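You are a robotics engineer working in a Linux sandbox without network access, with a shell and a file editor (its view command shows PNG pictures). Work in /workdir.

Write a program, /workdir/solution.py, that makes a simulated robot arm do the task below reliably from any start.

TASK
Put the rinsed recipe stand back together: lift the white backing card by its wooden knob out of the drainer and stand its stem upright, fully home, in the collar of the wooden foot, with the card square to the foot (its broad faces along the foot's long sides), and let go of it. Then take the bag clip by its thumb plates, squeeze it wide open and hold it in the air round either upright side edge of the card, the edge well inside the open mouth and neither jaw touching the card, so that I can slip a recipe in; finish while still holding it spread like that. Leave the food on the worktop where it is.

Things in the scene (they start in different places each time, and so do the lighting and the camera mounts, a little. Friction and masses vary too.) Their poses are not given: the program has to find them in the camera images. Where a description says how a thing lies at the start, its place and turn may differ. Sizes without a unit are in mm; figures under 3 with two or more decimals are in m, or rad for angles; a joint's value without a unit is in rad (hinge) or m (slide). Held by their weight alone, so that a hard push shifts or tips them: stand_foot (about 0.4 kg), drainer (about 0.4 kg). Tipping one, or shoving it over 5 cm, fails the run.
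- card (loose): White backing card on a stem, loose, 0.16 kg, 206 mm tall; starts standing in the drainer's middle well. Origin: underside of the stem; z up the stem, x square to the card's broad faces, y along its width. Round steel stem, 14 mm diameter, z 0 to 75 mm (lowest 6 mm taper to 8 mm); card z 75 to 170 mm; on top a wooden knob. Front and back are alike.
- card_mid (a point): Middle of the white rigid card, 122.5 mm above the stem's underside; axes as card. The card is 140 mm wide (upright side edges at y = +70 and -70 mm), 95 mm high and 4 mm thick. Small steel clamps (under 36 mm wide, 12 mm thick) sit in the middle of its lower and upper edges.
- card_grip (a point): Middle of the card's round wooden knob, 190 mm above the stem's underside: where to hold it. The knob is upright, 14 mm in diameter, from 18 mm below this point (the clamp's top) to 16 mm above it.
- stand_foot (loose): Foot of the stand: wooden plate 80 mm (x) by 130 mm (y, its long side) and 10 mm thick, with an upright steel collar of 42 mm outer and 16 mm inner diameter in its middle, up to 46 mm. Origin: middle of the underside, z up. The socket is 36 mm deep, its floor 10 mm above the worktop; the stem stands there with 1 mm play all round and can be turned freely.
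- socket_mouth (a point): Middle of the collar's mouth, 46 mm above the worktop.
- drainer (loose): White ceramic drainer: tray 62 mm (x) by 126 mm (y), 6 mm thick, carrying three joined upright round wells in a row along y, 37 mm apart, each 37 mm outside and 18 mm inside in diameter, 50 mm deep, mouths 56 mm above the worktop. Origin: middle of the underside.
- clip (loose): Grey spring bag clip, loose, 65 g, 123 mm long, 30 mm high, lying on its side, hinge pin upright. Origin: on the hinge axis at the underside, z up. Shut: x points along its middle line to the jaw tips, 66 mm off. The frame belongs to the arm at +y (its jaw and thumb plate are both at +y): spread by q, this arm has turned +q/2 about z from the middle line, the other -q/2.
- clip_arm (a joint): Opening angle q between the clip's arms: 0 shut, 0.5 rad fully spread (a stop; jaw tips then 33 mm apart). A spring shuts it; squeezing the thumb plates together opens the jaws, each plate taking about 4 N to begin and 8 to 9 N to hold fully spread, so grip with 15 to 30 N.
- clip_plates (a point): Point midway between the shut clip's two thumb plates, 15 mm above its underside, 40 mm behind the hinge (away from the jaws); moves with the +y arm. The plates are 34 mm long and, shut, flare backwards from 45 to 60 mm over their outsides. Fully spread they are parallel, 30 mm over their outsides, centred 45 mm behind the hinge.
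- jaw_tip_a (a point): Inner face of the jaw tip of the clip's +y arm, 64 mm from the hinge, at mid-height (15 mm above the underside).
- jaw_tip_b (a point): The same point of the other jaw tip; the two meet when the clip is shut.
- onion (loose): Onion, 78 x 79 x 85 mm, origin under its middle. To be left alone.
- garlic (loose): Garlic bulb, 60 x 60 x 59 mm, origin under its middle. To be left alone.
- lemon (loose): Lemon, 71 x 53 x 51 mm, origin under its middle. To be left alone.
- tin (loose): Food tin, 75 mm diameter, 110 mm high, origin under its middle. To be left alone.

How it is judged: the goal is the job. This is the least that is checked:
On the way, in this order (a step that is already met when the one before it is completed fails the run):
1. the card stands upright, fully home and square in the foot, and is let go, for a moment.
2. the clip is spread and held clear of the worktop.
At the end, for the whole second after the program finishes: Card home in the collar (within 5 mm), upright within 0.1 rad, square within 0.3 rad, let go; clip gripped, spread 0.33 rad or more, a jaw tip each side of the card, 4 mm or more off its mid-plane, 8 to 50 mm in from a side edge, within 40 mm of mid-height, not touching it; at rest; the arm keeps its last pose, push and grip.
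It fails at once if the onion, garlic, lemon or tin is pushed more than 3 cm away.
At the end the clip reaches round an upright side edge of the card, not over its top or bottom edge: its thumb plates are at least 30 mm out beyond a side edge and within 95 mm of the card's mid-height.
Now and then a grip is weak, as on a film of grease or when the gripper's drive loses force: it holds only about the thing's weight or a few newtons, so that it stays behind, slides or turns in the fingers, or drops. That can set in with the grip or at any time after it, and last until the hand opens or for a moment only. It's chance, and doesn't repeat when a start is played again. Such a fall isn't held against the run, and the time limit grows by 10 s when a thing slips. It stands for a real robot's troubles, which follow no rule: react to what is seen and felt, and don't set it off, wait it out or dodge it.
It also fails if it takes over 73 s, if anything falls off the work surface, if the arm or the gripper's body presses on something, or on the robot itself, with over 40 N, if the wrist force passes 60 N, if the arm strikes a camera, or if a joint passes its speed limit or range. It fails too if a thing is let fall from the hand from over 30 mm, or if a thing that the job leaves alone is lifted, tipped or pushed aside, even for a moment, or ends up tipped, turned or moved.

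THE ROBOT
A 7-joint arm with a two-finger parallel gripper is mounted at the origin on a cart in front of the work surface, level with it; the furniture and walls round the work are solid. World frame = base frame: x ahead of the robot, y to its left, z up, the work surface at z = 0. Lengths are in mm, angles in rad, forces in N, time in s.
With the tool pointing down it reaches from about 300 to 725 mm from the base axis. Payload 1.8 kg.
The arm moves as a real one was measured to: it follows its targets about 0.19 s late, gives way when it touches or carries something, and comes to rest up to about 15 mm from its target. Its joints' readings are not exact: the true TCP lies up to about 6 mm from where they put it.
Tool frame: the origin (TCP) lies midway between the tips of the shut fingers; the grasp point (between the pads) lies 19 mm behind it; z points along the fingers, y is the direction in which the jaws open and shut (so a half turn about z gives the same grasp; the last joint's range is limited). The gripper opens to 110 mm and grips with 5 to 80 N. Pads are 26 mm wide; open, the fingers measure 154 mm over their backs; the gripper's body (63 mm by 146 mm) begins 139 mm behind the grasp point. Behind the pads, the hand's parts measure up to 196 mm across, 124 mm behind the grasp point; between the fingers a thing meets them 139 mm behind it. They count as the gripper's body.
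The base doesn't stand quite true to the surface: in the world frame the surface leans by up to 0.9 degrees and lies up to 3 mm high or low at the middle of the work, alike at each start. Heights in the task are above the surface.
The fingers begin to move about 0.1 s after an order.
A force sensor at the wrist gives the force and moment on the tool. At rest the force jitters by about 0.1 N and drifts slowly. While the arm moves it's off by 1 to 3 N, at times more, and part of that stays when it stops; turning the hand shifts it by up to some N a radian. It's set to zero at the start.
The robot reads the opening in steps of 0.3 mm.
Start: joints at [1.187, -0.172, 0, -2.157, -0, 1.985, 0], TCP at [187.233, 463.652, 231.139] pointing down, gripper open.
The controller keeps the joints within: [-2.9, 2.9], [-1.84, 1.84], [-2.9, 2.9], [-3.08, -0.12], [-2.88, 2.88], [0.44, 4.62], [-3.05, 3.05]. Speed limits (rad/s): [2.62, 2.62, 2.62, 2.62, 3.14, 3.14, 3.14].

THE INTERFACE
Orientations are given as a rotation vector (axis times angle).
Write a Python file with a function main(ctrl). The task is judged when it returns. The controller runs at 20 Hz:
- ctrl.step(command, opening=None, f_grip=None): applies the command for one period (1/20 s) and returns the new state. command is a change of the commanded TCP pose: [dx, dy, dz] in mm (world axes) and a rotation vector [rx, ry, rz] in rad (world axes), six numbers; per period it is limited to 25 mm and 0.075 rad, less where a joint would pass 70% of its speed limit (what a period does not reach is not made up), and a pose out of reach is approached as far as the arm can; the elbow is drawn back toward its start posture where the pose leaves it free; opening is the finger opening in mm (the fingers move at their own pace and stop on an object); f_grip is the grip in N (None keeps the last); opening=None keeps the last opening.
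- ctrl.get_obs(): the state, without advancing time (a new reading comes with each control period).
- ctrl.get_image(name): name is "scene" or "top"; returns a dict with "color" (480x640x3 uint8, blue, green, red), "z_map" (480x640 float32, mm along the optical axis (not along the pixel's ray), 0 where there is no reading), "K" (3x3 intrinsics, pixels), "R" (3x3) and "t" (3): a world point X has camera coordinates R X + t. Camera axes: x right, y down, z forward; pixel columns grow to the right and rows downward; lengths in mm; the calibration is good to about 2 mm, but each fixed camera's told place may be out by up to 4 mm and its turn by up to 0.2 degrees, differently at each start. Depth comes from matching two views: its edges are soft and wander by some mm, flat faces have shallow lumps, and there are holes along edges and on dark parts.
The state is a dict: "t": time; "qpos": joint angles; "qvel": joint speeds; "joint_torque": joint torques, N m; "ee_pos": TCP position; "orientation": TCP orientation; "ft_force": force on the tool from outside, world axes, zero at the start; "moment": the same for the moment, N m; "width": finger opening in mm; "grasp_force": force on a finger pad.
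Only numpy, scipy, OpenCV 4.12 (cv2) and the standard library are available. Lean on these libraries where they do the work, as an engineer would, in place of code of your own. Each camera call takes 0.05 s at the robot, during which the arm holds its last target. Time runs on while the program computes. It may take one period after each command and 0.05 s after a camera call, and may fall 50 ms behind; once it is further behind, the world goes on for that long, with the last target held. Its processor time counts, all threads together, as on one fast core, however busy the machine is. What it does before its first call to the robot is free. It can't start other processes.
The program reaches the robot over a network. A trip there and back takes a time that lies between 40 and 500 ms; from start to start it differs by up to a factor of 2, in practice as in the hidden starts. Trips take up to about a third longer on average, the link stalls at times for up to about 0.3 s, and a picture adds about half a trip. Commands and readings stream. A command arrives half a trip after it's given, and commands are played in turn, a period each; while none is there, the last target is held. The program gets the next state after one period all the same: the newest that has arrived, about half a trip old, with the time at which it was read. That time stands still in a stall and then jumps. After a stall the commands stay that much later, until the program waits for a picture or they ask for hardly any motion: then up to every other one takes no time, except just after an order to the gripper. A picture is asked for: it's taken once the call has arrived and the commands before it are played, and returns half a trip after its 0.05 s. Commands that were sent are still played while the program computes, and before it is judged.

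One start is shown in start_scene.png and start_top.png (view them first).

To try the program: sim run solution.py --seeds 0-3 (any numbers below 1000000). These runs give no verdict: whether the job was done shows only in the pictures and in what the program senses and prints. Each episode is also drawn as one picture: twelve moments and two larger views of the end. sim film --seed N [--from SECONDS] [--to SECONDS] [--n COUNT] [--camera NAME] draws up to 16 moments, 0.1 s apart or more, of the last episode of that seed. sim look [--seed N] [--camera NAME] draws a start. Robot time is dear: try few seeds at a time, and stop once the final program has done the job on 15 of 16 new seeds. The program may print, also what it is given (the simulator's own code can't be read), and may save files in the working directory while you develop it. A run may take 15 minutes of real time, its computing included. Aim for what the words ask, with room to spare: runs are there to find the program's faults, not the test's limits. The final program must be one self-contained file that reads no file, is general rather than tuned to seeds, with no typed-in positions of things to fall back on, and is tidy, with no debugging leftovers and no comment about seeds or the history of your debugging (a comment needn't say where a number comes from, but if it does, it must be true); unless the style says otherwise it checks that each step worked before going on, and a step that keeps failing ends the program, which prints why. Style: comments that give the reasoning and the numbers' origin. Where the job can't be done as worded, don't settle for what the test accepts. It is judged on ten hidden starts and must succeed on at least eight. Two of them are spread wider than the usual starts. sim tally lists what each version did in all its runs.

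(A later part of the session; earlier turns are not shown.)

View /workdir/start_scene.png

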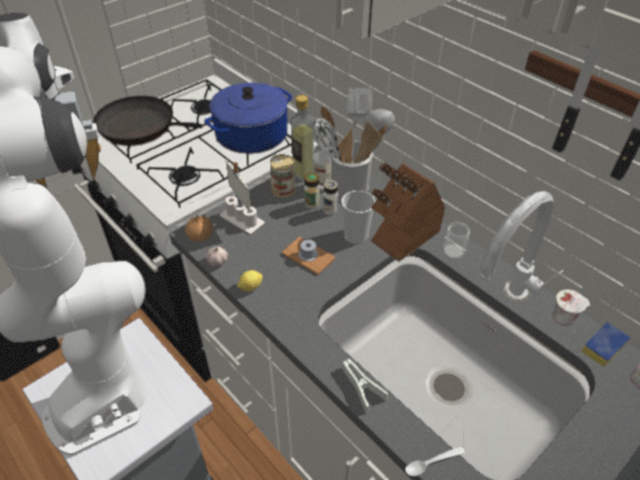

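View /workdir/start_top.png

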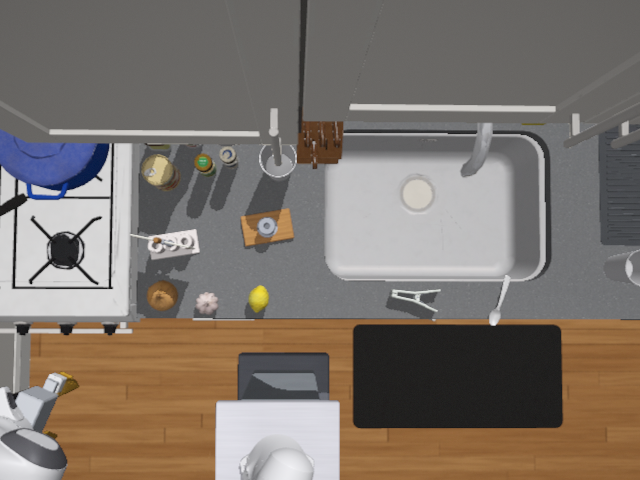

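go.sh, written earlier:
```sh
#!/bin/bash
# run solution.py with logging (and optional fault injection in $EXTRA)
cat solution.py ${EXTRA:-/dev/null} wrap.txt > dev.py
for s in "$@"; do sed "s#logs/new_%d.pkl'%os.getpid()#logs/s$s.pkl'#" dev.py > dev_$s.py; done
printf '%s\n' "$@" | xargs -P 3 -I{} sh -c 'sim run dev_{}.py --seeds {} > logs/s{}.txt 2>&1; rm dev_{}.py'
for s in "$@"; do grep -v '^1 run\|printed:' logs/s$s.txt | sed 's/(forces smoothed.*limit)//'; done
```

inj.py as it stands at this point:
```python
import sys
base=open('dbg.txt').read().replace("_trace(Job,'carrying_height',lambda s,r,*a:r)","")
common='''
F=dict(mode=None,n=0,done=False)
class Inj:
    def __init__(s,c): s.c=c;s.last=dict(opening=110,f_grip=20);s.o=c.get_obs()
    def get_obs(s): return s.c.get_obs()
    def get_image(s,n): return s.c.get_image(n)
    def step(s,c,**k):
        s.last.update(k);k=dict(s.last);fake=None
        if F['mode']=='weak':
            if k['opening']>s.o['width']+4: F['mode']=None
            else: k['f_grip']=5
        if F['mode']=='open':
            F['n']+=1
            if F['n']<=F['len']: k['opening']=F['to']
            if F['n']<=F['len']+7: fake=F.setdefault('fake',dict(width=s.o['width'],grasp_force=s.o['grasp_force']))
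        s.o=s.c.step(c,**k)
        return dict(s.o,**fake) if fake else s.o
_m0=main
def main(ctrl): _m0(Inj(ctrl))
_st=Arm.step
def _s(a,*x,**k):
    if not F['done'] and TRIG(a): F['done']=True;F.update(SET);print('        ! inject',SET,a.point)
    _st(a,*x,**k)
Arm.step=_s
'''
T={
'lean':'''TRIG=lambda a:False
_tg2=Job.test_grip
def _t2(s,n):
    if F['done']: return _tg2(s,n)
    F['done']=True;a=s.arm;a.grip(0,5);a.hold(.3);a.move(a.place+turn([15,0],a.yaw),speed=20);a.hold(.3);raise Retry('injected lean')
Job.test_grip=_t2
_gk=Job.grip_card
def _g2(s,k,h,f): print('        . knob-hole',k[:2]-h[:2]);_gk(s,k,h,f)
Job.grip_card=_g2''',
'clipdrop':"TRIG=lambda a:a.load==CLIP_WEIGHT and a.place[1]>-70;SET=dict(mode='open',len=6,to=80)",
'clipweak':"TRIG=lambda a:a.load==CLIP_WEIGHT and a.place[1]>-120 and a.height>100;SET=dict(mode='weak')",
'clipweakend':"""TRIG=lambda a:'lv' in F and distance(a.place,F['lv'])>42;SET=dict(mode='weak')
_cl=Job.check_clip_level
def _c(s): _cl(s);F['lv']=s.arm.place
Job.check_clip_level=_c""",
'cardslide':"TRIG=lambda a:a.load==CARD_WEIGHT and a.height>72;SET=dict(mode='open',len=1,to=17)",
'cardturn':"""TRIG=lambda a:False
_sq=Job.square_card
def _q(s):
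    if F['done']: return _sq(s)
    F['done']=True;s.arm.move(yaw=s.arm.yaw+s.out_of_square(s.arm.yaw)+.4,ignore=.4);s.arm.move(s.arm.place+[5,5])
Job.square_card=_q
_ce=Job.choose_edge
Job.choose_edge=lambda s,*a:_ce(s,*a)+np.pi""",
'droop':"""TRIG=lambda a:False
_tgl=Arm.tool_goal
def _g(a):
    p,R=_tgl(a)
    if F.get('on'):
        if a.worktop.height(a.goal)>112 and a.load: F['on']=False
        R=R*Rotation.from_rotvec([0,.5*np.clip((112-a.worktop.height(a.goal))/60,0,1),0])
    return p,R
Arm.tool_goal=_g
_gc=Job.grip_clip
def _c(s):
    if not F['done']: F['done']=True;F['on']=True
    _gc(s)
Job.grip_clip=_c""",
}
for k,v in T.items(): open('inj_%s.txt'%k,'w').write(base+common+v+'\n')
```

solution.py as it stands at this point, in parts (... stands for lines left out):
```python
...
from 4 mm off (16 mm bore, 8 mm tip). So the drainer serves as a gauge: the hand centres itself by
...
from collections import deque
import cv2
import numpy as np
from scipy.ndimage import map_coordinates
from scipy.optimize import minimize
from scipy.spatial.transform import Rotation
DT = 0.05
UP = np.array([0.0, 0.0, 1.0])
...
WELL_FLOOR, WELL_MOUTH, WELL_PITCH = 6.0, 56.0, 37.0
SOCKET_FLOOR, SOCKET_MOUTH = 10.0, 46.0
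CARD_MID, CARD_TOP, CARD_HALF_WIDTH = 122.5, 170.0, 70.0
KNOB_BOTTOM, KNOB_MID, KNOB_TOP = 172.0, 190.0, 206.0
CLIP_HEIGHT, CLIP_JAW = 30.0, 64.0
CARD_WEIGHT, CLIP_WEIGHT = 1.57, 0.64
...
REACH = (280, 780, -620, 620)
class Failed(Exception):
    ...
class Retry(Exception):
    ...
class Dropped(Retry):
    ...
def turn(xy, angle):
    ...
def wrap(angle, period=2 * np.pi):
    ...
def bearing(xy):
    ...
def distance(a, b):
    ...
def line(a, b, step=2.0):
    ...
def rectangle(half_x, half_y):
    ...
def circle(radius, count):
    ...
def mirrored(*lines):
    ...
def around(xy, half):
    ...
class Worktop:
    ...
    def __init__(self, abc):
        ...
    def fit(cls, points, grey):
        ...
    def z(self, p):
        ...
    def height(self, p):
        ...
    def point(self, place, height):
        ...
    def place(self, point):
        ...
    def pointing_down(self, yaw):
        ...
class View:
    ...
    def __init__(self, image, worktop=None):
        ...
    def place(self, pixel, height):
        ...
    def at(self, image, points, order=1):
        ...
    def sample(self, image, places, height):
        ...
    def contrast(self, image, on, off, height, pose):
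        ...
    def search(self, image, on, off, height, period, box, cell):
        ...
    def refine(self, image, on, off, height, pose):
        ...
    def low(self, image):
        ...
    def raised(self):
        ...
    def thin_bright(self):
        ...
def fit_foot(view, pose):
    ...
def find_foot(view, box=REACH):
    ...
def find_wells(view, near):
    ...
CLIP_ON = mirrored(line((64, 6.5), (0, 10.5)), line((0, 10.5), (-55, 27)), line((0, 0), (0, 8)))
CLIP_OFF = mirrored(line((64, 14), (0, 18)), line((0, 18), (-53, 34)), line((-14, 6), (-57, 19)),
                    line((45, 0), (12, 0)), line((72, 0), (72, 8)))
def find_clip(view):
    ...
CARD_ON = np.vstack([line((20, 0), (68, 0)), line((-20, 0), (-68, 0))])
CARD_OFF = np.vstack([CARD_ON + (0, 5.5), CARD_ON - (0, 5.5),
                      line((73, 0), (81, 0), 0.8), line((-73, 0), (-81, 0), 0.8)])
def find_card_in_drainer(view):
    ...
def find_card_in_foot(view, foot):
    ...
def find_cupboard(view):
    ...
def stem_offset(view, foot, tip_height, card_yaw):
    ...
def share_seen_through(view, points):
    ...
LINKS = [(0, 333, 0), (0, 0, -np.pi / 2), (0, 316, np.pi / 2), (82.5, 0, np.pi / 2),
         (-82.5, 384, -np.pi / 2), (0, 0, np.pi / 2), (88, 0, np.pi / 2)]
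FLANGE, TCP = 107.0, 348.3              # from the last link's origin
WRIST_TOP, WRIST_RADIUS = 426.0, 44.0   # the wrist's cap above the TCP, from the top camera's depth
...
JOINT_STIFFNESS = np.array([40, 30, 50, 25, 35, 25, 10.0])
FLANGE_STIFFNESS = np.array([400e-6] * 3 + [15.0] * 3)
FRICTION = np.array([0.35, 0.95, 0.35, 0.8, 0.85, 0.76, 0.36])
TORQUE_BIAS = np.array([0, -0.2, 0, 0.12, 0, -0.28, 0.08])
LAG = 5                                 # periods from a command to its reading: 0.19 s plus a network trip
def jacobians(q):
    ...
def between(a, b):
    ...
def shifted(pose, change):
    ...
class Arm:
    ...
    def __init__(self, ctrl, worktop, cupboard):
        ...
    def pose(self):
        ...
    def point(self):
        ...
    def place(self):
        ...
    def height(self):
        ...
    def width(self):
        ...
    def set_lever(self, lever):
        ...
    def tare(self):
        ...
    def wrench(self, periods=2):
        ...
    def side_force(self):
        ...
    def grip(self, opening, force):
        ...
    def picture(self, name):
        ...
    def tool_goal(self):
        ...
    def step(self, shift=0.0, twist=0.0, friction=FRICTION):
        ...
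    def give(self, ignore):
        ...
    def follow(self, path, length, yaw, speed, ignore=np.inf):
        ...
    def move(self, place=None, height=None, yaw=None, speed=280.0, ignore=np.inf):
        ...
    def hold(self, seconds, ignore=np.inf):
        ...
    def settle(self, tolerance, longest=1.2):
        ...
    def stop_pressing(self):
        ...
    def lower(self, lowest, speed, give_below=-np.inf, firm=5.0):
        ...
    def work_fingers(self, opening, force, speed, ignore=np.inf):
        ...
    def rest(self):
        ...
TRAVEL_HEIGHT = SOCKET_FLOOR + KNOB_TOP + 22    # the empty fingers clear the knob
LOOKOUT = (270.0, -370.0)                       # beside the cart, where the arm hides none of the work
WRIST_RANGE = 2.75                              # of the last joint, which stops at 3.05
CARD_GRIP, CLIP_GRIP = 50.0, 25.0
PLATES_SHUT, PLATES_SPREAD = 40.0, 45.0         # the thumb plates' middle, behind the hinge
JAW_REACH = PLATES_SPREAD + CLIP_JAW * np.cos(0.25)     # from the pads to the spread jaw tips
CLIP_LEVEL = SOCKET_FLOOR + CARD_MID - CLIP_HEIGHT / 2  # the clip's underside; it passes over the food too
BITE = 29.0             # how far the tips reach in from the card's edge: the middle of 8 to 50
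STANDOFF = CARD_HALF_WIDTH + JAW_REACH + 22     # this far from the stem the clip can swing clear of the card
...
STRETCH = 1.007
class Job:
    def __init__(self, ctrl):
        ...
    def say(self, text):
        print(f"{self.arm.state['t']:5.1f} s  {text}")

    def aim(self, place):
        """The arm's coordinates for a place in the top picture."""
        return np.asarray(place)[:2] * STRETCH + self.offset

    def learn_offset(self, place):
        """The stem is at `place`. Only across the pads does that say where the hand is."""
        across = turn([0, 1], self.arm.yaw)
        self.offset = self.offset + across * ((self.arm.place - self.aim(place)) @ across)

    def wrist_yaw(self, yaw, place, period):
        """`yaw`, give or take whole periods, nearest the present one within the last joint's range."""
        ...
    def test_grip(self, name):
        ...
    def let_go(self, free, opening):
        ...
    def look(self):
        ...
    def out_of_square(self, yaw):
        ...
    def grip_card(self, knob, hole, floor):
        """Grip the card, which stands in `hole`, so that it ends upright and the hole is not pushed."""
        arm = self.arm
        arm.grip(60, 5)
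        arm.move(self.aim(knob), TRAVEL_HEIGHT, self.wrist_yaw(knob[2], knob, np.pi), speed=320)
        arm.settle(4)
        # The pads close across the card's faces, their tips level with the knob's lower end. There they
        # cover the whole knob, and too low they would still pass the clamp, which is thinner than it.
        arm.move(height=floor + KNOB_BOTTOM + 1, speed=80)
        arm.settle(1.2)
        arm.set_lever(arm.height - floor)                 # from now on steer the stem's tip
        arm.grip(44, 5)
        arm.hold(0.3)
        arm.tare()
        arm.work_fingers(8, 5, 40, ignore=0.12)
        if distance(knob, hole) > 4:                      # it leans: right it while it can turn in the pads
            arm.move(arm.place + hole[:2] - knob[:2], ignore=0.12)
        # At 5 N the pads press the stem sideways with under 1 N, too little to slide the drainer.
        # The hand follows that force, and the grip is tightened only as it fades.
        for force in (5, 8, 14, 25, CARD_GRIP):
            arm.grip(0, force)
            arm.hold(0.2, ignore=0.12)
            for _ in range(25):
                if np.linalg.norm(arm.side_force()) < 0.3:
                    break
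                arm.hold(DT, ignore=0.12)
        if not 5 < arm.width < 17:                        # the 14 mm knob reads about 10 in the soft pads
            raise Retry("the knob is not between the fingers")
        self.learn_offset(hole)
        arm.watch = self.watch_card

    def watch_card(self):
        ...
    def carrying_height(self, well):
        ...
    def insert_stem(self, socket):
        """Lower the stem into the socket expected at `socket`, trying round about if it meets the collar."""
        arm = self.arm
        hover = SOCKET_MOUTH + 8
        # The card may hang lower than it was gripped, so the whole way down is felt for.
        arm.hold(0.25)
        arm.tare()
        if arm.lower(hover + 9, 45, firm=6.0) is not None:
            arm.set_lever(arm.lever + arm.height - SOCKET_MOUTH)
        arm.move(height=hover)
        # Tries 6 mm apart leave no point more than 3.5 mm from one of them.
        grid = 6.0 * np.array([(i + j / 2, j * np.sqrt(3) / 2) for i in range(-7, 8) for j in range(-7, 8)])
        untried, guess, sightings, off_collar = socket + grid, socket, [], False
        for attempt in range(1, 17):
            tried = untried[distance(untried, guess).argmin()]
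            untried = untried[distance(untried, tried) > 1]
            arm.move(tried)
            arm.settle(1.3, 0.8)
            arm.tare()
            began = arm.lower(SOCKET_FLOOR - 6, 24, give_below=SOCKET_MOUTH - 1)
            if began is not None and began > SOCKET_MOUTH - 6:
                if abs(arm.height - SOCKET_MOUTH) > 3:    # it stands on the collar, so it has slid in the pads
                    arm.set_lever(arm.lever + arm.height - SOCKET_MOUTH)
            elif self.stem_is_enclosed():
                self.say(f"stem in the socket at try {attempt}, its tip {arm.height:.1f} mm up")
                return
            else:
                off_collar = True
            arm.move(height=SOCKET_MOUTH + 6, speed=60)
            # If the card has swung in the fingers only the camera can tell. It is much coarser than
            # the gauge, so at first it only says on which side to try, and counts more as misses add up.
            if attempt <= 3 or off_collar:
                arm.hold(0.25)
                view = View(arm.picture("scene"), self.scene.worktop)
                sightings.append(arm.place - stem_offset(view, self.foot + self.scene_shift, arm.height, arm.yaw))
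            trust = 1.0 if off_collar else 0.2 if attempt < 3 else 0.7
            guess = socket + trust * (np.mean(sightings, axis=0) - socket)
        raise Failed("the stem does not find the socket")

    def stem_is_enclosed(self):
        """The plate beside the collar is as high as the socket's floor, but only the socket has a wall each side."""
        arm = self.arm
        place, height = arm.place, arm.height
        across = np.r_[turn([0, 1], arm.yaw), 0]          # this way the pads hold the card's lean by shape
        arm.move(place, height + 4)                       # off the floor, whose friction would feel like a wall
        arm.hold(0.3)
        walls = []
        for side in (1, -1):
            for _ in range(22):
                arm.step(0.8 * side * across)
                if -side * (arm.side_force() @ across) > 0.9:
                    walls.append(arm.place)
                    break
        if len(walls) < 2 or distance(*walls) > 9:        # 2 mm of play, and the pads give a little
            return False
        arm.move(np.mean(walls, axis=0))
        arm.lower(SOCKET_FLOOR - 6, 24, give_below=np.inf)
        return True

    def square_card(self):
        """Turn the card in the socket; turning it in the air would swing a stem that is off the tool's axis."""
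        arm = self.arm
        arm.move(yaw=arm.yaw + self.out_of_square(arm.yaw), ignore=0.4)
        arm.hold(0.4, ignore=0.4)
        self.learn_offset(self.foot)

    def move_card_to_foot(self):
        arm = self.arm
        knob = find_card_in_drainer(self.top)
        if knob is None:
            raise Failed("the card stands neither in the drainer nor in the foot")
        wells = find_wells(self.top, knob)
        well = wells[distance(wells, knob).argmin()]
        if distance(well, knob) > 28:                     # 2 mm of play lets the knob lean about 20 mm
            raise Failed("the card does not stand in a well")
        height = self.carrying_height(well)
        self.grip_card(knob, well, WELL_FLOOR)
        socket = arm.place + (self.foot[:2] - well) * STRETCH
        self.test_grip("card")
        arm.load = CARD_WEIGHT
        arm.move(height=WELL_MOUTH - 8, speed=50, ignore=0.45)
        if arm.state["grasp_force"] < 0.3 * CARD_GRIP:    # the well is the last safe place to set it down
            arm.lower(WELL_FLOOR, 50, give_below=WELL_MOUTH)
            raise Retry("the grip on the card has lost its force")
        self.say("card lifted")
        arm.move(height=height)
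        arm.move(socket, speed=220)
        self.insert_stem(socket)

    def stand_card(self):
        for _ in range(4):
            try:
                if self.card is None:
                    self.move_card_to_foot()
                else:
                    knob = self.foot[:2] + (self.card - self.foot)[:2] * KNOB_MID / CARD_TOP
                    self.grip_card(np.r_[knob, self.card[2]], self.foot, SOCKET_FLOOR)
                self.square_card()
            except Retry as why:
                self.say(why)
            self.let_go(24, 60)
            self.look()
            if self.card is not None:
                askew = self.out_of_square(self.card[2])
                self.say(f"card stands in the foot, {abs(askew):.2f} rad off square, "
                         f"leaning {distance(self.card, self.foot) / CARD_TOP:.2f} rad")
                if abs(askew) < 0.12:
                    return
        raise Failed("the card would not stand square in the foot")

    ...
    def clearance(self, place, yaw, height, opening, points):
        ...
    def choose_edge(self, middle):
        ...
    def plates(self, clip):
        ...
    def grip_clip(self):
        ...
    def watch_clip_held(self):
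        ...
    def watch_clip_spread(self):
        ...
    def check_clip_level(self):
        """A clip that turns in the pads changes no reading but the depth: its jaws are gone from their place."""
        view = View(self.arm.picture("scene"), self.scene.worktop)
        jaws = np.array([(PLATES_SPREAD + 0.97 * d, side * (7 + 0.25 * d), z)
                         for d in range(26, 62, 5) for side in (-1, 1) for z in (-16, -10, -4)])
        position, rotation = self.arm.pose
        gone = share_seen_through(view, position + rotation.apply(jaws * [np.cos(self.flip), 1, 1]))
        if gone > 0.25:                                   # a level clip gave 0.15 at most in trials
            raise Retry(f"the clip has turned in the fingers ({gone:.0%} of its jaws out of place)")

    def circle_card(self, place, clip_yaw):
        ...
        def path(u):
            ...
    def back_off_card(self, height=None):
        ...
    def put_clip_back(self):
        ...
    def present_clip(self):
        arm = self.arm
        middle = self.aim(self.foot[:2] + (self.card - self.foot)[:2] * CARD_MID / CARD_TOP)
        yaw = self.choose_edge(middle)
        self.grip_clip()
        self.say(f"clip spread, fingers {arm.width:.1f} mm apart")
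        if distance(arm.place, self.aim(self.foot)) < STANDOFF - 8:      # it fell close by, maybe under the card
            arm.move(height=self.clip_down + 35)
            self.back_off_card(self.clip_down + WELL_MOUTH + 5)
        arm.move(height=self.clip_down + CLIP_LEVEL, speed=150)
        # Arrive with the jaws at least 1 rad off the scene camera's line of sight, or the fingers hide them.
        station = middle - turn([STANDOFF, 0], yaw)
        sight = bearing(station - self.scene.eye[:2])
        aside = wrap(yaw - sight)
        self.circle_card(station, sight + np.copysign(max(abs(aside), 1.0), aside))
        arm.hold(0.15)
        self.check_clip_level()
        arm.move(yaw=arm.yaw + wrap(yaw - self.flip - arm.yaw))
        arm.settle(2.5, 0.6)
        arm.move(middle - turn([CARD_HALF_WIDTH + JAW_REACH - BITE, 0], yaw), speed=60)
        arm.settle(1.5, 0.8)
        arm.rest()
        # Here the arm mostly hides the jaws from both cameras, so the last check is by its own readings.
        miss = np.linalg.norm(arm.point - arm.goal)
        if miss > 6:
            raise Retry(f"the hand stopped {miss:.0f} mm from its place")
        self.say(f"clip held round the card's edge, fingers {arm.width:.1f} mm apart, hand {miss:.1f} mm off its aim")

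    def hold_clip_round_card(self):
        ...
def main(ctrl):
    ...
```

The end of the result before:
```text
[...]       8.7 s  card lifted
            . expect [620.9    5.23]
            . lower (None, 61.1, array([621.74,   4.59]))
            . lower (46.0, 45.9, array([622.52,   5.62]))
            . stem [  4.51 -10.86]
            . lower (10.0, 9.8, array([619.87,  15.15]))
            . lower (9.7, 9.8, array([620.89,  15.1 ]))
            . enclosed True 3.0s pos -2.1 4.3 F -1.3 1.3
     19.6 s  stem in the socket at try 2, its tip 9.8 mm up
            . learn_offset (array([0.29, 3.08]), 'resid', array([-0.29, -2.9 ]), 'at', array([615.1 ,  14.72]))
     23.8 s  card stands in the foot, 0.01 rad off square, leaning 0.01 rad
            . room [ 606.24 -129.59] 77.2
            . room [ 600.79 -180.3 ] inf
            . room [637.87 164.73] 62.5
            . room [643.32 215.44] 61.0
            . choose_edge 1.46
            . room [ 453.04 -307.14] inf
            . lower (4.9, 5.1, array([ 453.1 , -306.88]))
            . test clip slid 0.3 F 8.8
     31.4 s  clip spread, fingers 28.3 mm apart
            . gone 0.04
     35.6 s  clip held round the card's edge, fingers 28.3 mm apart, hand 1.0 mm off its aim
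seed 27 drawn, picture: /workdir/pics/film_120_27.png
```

```bash
cd /workdir; python3 - <<'E'
s=open('solution.py').read()
def rep(a,b):
    global s
    assert s.count(a)==1,(a,s.count(a));s=s.replace(a,b)
a=s.index("        walls = []");b=s.index("    def square_card")
s=s[:a]+'''        for side in (across, -across):
            for _ in range(30):
                arm.step(0.9 * side)
                free = (arm.place - place) @ side[:2] > 9     # in the socket play and soft pads allow up to 5 mm
                if free or arm.side_force() @ side < -0.7:
                    break
            arm.move(place)
            if free:
                return False
        arm.lower(SOCKET_FLOOR - 6, 24, give_below=np.inf)
        return True

'''+s[b:]
rep('''            untried = untried[distance(untried, tried) > 1]
            arm.move(tried)''','''            arm.move(tried)''')
rep('''began > SOCKET_MOUTH - 6:
''','''began > SOCKET_MOUTH - 6:
                untried = untried[distance(untried, tried) > 1]
''')
open('solution.py','w').write(s)
E
awk 'length>120' solution.py; EXTRA=inj_far.txt ./go.sh 2005 | grep -v room; EXTRA=inj_off.txt ./go.sh 26| grep -v room;  EXTRA=dbg.txt ./go.sh 147 | grep -v room
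```

```text
seed 2005: ran (65.38 s, 0.99 s of it while the program computed)
  peaks : {'wrist_N': 13.72, 'joint_speed': 0.39}
            . carrying_height 78.0
            . learn_offset (array([0.38, 2.21]), 'resid', array([ 0.17, -1.1 ]), 'at', array([492.41,  22.63]))
            . test card slid 0.3 F 8.1
      8.1 s  card lifted
            . expect [622.04 216.14]
            . lower (None, 62.4, array([621.93, 216.7 ]))
            . lower (10.1, 10.1, array([623.69, 216.01]))
            . lower (10.3, 10.1, array([625.52, 216.78]))
            . enclosed True 2.6s pos -2.9 3.5 F -1.2 1.4
     16.0 s  stem in the socket at try 1, its tip 10.1 mm up
            . learn_offset (array([1.93, 2.58]), 'resid', array([ 0.35, -1.45]), 'at', array([617.16, 213.54]))
     20.1 s  card stands in the foot, 0.01 rad off square, leaning 0.00 rad
            . choose_edge 1.8
            . lower (3.7, 3.2, array([ 439.24, -190.82]))
            . test clip slid 0.3 F 8.3
     28.1 s  clip spread, fingers 27.7 mm apart
            . gone 0.33
     34.8 s  the clip has turned in the fingers (33% of its jaws out of place)
            . lower (None, 9.6, array([ 440.9 , -190.68]))
            . choose_edge 1.8
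            . lower (3.7, 3.3, array([ 440.11, -192.6 ]))
            . test clip slid 0.3 F 8.3
     54.7 s  clip spread, fingers 28.0 mm apart
            . gone 0.06
     64.0 s  clip held round the card's edge, fingers 28.0 mm apart, hand 2.1 mm off its aim
seed 2005 drawn, picture: /workdir/pics/film_121_2005.png
seed 26: ran (63.08 s, 0.92 s of it while the program computed)
  peaks : {'wrist_N': 10.28, 'joint_speed': 0.42}
            . carrying_height 78.0
            . learn_offset (array([0.18, 0.12]), 'resid', array([-0.05,  0.21]), 'at', array([597.34,  27.19]))
            . test card slid 3.5 F 1.4
      7.9 s  the grip on the card is weak: it slid under a light push
            . carrying_height 78.0
            . learn_offset (array([0.33, 0.15]), 'resid', array([ 0.14, -0.64]), 'at', array([597.26,  27.08]))
            . test card slid 3.5 F 1.6
     17.7 s  the grip on the card is weak: it slid under a light push
            . carrying_height 78.0
            . learn_offset (array([0.29, 0.15]), 'resid', array([ 0.33, -1.53]), 'at', array([597.3,  27.2]))
            . test card slid 0.4 F 7.3
     28.8 s  card lifted
            . expect [532.96 236.72]
            . lower (None, 62.4, array([533.97, 238.16]))
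            . lower (9.1, 9.0, array([536.  , 237.59]))
            . enclosed False 1.6s pos -1.2 12.0 F -0.2 1.2
            . stem [-10.99  33.47]
            . lower (45.0, 45.2, array([552.88, 205.3 ]))
            . stem [8.51 0.71]
            . lower (9.2, 9.1, array([547.53, 208.72]))
            . lower (9.2, 9.1, array([548.1 , 210.29]))
            . enclosed True 2.8s pos -3.8 5.8 F -1.3 1.5
     45.1 s  stem in the socket at try 3, its tip 9.1 mm up
            . learn_offset (array([3.92, 0.61]), 'resid', array([ 0.09, -0.72]), 'at', array([537.88, 207.98]))
     49.4 s  card stands in the foot, 0.00 rad off square, leaning 0.01 rad
            . choose_edge 1.7
            . lower (-1.4, -1.7, array([ 428.32, -279.92]))
            . test clip slid 0.3 F 9.8
     57.2 s  clip spread, fingers 28.0 mm apart
            . gone 0.06
     61.7 s  clip held round the card's edge, fingers 28.0 mm apart, hand 1.5 mm off its aim
seed 26 drawn, picture: /workdir/pics/film_122_26.png
seed 147: ran (35.83 s, 0.74 s of it while the program computed)
  peaks : {'wrist_N': 8.04, 'joint_speed': 0.31}
            . carrying_height 78.0
            . learn_offset (array([ 4.41, -2.76]), 'resid', array([-0.84, -2.36]), 'at', array([623.27, 227.15]))
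            . test card slid 1.0 F 7.9
      8.8 s  card lifted
            . expect [648.74   0.53]
            . lower (None, 68.8, array([650.57,   2.43]))
            . lower (7.6, 7.6, array([652.49,  -0.11]))
            . lower (7.6, 7.5, array([656.  ,  -0.21]))
            . enclosed True 2.7s pos -3.8 3.4 F -1.4 2.0
     18.0 s  stem in the socket at try 1, its tip 7.5 mm up
            . learn_offset (array([ 9.41, -2.61]), 'resid', array([ 0.13, -4.29]), 'at', array([640.68,   5.61]))
     22.2 s  card stands in the foot, 0.00 rad off square, leaning 0.00 rad
            . choose_edge 1.61
            . lower (1.6, 1.7, array([ 426.16, -356.46]))
            . test clip slid 0.3 F 8.3
     29.8 s  clip spread, fingers 28.9 mm apart
            . gone 0.0
     34.5 s  clip held round the card's edge, fingers 28.9 mm apart, hand 1.4 mm off its aim
seed 147 drawn, picture: /workdir/pics/film_123_147.png
```

```bash
cd /workdir; python3 - <<'E'
import pickle,numpy as np
L,I=pickle.load(open('logs/s26.pkl','rb'))
print([(round(l[2]['t'],1),round(l[2]['grasp_force'],1)) for l in L if l[2]['width']<14][::8][:22])
s=open('solution.py').read()
def rep(a,b):
    global s
    assert s.count(a)==1,(a,s.count(a));s=s.replace(a,b)
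a=s.index("    def stem_is_enclosed");b=s.index("    def move_card_to_foot")
s=s[:a]+'''    def seat_card(self):
        """Square the card and set it down mid-socket; False if the stem turns out not to be in the socket.

        The card is turned only now, as turning it in the air would swing a stem that is off the tool's
        axis. The plate beside the collar is as high as the socket's floor, so the stem feels for a wall
        on each side; it does so across the pads, which hold the card's lean by their shape that way.
        """
        arm = self.arm
        # Off the floor, whose friction would feel like a wall.
        arm.move(height=arm.height + 4, yaw=arm.yaw + self.out_of_square(arm.yaw), ignore=0.4)
        arm.hold(0.3, ignore=0.4)
        place, across, walls = arm.place, np.r_[turn([0, 1], arm.yaw), 0], []
        for side in (across, -across):
            for _ in range(30):
                arm.step(0.9 * side)
                free = (arm.place - place) @ side[:2] > 10    # in the socket, play and soft pads allow about 6 mm
                if free or arm.side_force() @ side < -0.7:
                    break
            walls.append(arm.place)
            arm.move(place)
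            if free:
                return False
        middle = np.mean(walls, axis=0)
        self.learn_offset(self.foot, middle)
        arm.move(middle)
        arm.lower(SOCKET_FLOOR - 6, 24, give_below=np.inf)
        arm.hold(0.3, ignore=0.4)
        return True

'''+s[b:]
rep("elif self.stem_is_enclosed():","elif self.seat_card():")
rep('''    def learn_offset(self, place):
        """The stem is at `place`. Only across the pads does that say where the hand is."""''','''    def learn_offset(self, seen, felt):
        """The stem's place as seen and as felt. They compare only across the pads, which centre the knob."""''')
rep("((self.arm.place - self.aim(place)) @ across)","((felt - self.aim(seen)) @ across)")
rep("self.learn_offset(hole)","self.learn_offset(hole, arm.place)")
rep('''SOCKET_FLOOR)
                self.square_card()
''','''SOCKET_FLOOR)
                    self.seat_card()
''')
rep("# Arrive with the jaws at least 1 rad off the scene camera's line of sight, or the fingers hide them.","# Arrive roughly side-on to the scene camera: end-on, the jaws are too thin or behind the fingers.")
rep("max(abs(aside), 1.0)","np.clip(abs(aside), 1.0, 2.0)")
rep("a level clip gave 0.15 at most in trials","side-on, a level clip gave 0.1 at most in trials")
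rep("        if gone > 0.25:                                   # side","        if gone > 0.25:                                   # side")
open('solution.py','w').write(s)
for f in ('dbg.txt','probe.txt'):
    d=open(f).read()
    d=d.replace("lambda s,r,p:(s.offset,'resid',s.arm.place-s.aim(p),'at',p[:2])","lambda s,r,p,q:s.offset").replace('stem_is_enclosed','seat_card')
    open(f,'w').write(d)
d=open('dbg.txt').read();p=open('probe.txt').read();p=p[p.index("_h=Job.hold_clip"):]
open('probe.txt','w').write(d+p)
open('inj_far.txt','w').write(d+"\n_ce=Job.choose_edge\nJob.choose_edge=lambda s,*a:_ce(s,*a)+np.pi\n")
open('inj_turn.txt','w').write(d+'''
_sc=Job.seat_card;N=[]
def _q(s):
    r=_sc(s)
    if not N: N.append(1);s.arm.move(yaw=s.arm.yaw+.4,ignore=.4)
    return r
Job.seat_card=_q
'''+p)
E
awk 'length>120' solution.py; EXTRA=inj_far.txt ./go.sh 2003 | grep -v room; EXTRA=probe.txt ./go.sh 147 0 | grep -v room;EXTRA=inj_turn.txt ./go.sh 28 | grep -v room
```

```text
[(6.3, 2.1), (6.7, 6.1), (7.1, 6.1), (7.5, 6.1), (7.9, 6.1), (16.1, 5.0), (16.5, 8.0), (16.9, 12.2), (17.3, 12.2), (17.7, 12.2), (26.1, 5.0), (26.5, 8.0), (26.9, 25.0), (27.3, 50.3), (27.7, 50.5), (28.1, 50.3), (28.5, 50.3), (28.9, 50.3), (29.3, 50.3), (29.7, 50.3), (30.1, 50.3), (30.5, 50.3)]
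seed 2003: ran (59.53 s, 1.01 s of it while the program computed)
  peaks : {'wrist_N': 8.18, 'joint_speed': 0.42}
            . carrying_height 78.0
            . learn_offset [ 3.63 -2.09]
            . test card slid 3.2 F 2.6
      8.2 s  the grip on the card is weak: it slid under a light push
            . carrying_height 78.0
            . learn_offset [ 5.39 -3.  ]
            . test card slid 3.3 F 1.3
     19.1 s  the grip on the card is weak: it slid under a light push
            . carrying_height 78.0
            . learn_offset [ 5.41 -3.01]
            . test card slid 0.6 F 7.7
     31.0 s  card lifted
            . expect [578.12  -9.57]
            . lower (None, 62.7, array([578.91,  -9.66]))
            . lower (10.5, 10.5, array([580.62, -10.74]))
            . learn_offset [ 5.83 -2.88]
            . lower (10.6, 10.5, array([583.64, -10.41]))
            . enclosed True 3.9s pos -4.1 2.4 F -1.0 0.8
     40.1 s  stem in the socket at try 1, its tip 10.8 mm up
     43.3 s  card stands in the foot, 0.01 rad off square, leaning 0.06 rad
            . choose_edge 1.88
            . lower (-1.3, -1.5, array([ 416.64, -215.69]))
            . test clip slid 0.2 F 7.2
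     51.1 s  clip spread, fingers 28.0 mm apart
            . gone 0.0
     58.2 s  clip held round the card's edge, fingers 28.0 mm apart, hand 0.6 mm off its aim
seed 2003 drawn, picture: /workdir/pics/film_124_2003.png
seed 147: ran (39.99 s, 0.72 s of it while the program computed)
  peaks : {'wrist_N': 8.04, 'joint_speed': 0.31}
            . carrying_height 78.0
            . learn_offset [ 4.39 -2.76]
            . test card slid 1.0 F 7.9
      8.7 s  card lifted
            . expect [648.71   0.51]
            . lower (None, 70.8, array([650.75,   1.67]))
            . lower (7.6, 7.6, array([652.51,  -0.1 ]))
            . learn_offset [ 6.89 -2.68]
            . lower (7.7, 7.6, array([657.07,   0.63]))
            . enclosed True 3.6s pos -4.1 3.1 F -1.3 2.1
     18.9 s  stem in the socket at try 1, its tip 7.8 mm up
     22.1 s  card stands in the foot, 0.01 rad off square, leaning 0.01 rad
            . choose_edge 1.61
            . lower (1.7, 1.9, array([ 423.8 , -356.69]))
            . test clip slid 0.3 F 8.6
     29.7 s  clip spread, fingers 28.3 mm apart
            . gone 0.0
     34.3 s  clip held round the card's edge, fingers 28.3 mm apart, hand 1.3 mm off its aim
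            . PROBE swept 20.2 card moved 10.8 => gap 9.4 (13.8 if centred)
seed 147 drawn, picture: /workdir/pics/film_126_147.png
seed 0: ran (40.38 s, 0.77 s of it while the program computed)
  peaks : {'wrist_N': 11.63, 'joint_speed': 0.42}
            . carrying_height 78.0
            . learn_offset [-3.17  0.54]
            . test card slid 0.4 F 7.6
      9.0 s  card lifted
            . expect [531.03 251.42]
            . lower (None, 62.4, array([531.14, 251.42]))
            . lower (9.3, 9.4, array([532.46, 252.05]))
            . learn_offset [ 1.31 -0.81]
            . lower (9.2, 9.2, array([538.98, 252.13]))
            . enclosed True 3.4s pos -6.6 0.6 F -0.9 1.0
     17.7 s  stem in the socket at try 1, its tip 9.6 mm up
     21.1 s  card stands in the foot, 0.01 rad off square, leaning 0.07 rad
            . choose_edge 1.29
            . lower (-1.2, -1.0, array([ 414.24, -262.66]))
            . test clip slid 0.3 F 9.4
     29.0 s  clip spread, fingers 28.3 mm apart
            . gone 0.0
     34.2 s  clip held round the card's edge, fingers 28.3 mm apart, hand 0.6 mm off its aim
            . PROBE swept 19.6 card moved 5.3 => gap 14.2 (13.8 if centred)
seed 0 drawn, picture: /workdir/pics/film_125_0.png
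seed 28: ran (64.07 s, 0.97 s of it while the program computed)
  peaks : {'wrist_N': 9.8, 'joint_speed': 0.42}
            . carrying_height 78.0
            . learn_offset [-2.43 -0.79]
            . test card slid 4.0 F 0.8
      8.3 s  the grip on the card is weak: it slid under a light push
            . carrying_height 78.0
            . learn_offset [-3.91 -1.69]
            . test card slid 0.5 F 8.3
     19.2 s  card lifted
            . expect [542.07 211.94]
            . lower (None, 61.4, array([542.4 , 213.91]))
            . lower (9.1, 9.1, array([545.45, 213.03]))
            . learn_offset [ 4.02 -3.95]
            . lower (9.1, 9.1, array([552.79, 213.47]))
            . enclosed True 3.8s pos -7.9 2.2 F -1.2 1.0
     29.1 s  stem in the socket at try 1, its tip 9.4 mm up
     32.6 s  card stands in the foot, 0.39 rad off square, leaning 0.01 rad
            . learn_offset [ 3.01 -4.06]
            . learn_offset [ 4.24 -4.42]
            . lower (9.3, 9.2, array([552.04, 207.63]))
            . enclosed True 3.5s pos -3.9 2.2 F -1.2 1.3
     45.8 s  card stands in the foot, 0.00 rad off square, leaning 0.00 rad
            . choose_edge 1.29
            . lower (1.1, 0.5, array([ 426.16, -197.93]))
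            . test clip slid 0.2 F 8.7
     53.5 s  clip spread, fingers 28.3 mm apart
            . gone 0.17
     58.3 s  clip held round the card's edge, fingers 28.0 mm apart, hand 0.6 mm off its aim
            . PROBE swept 19.9 card moved 7.4 => gap 12.5 (13.8 if centred)
seed 28 drawn, picture: /workdir/pics/film_127_28.png
```

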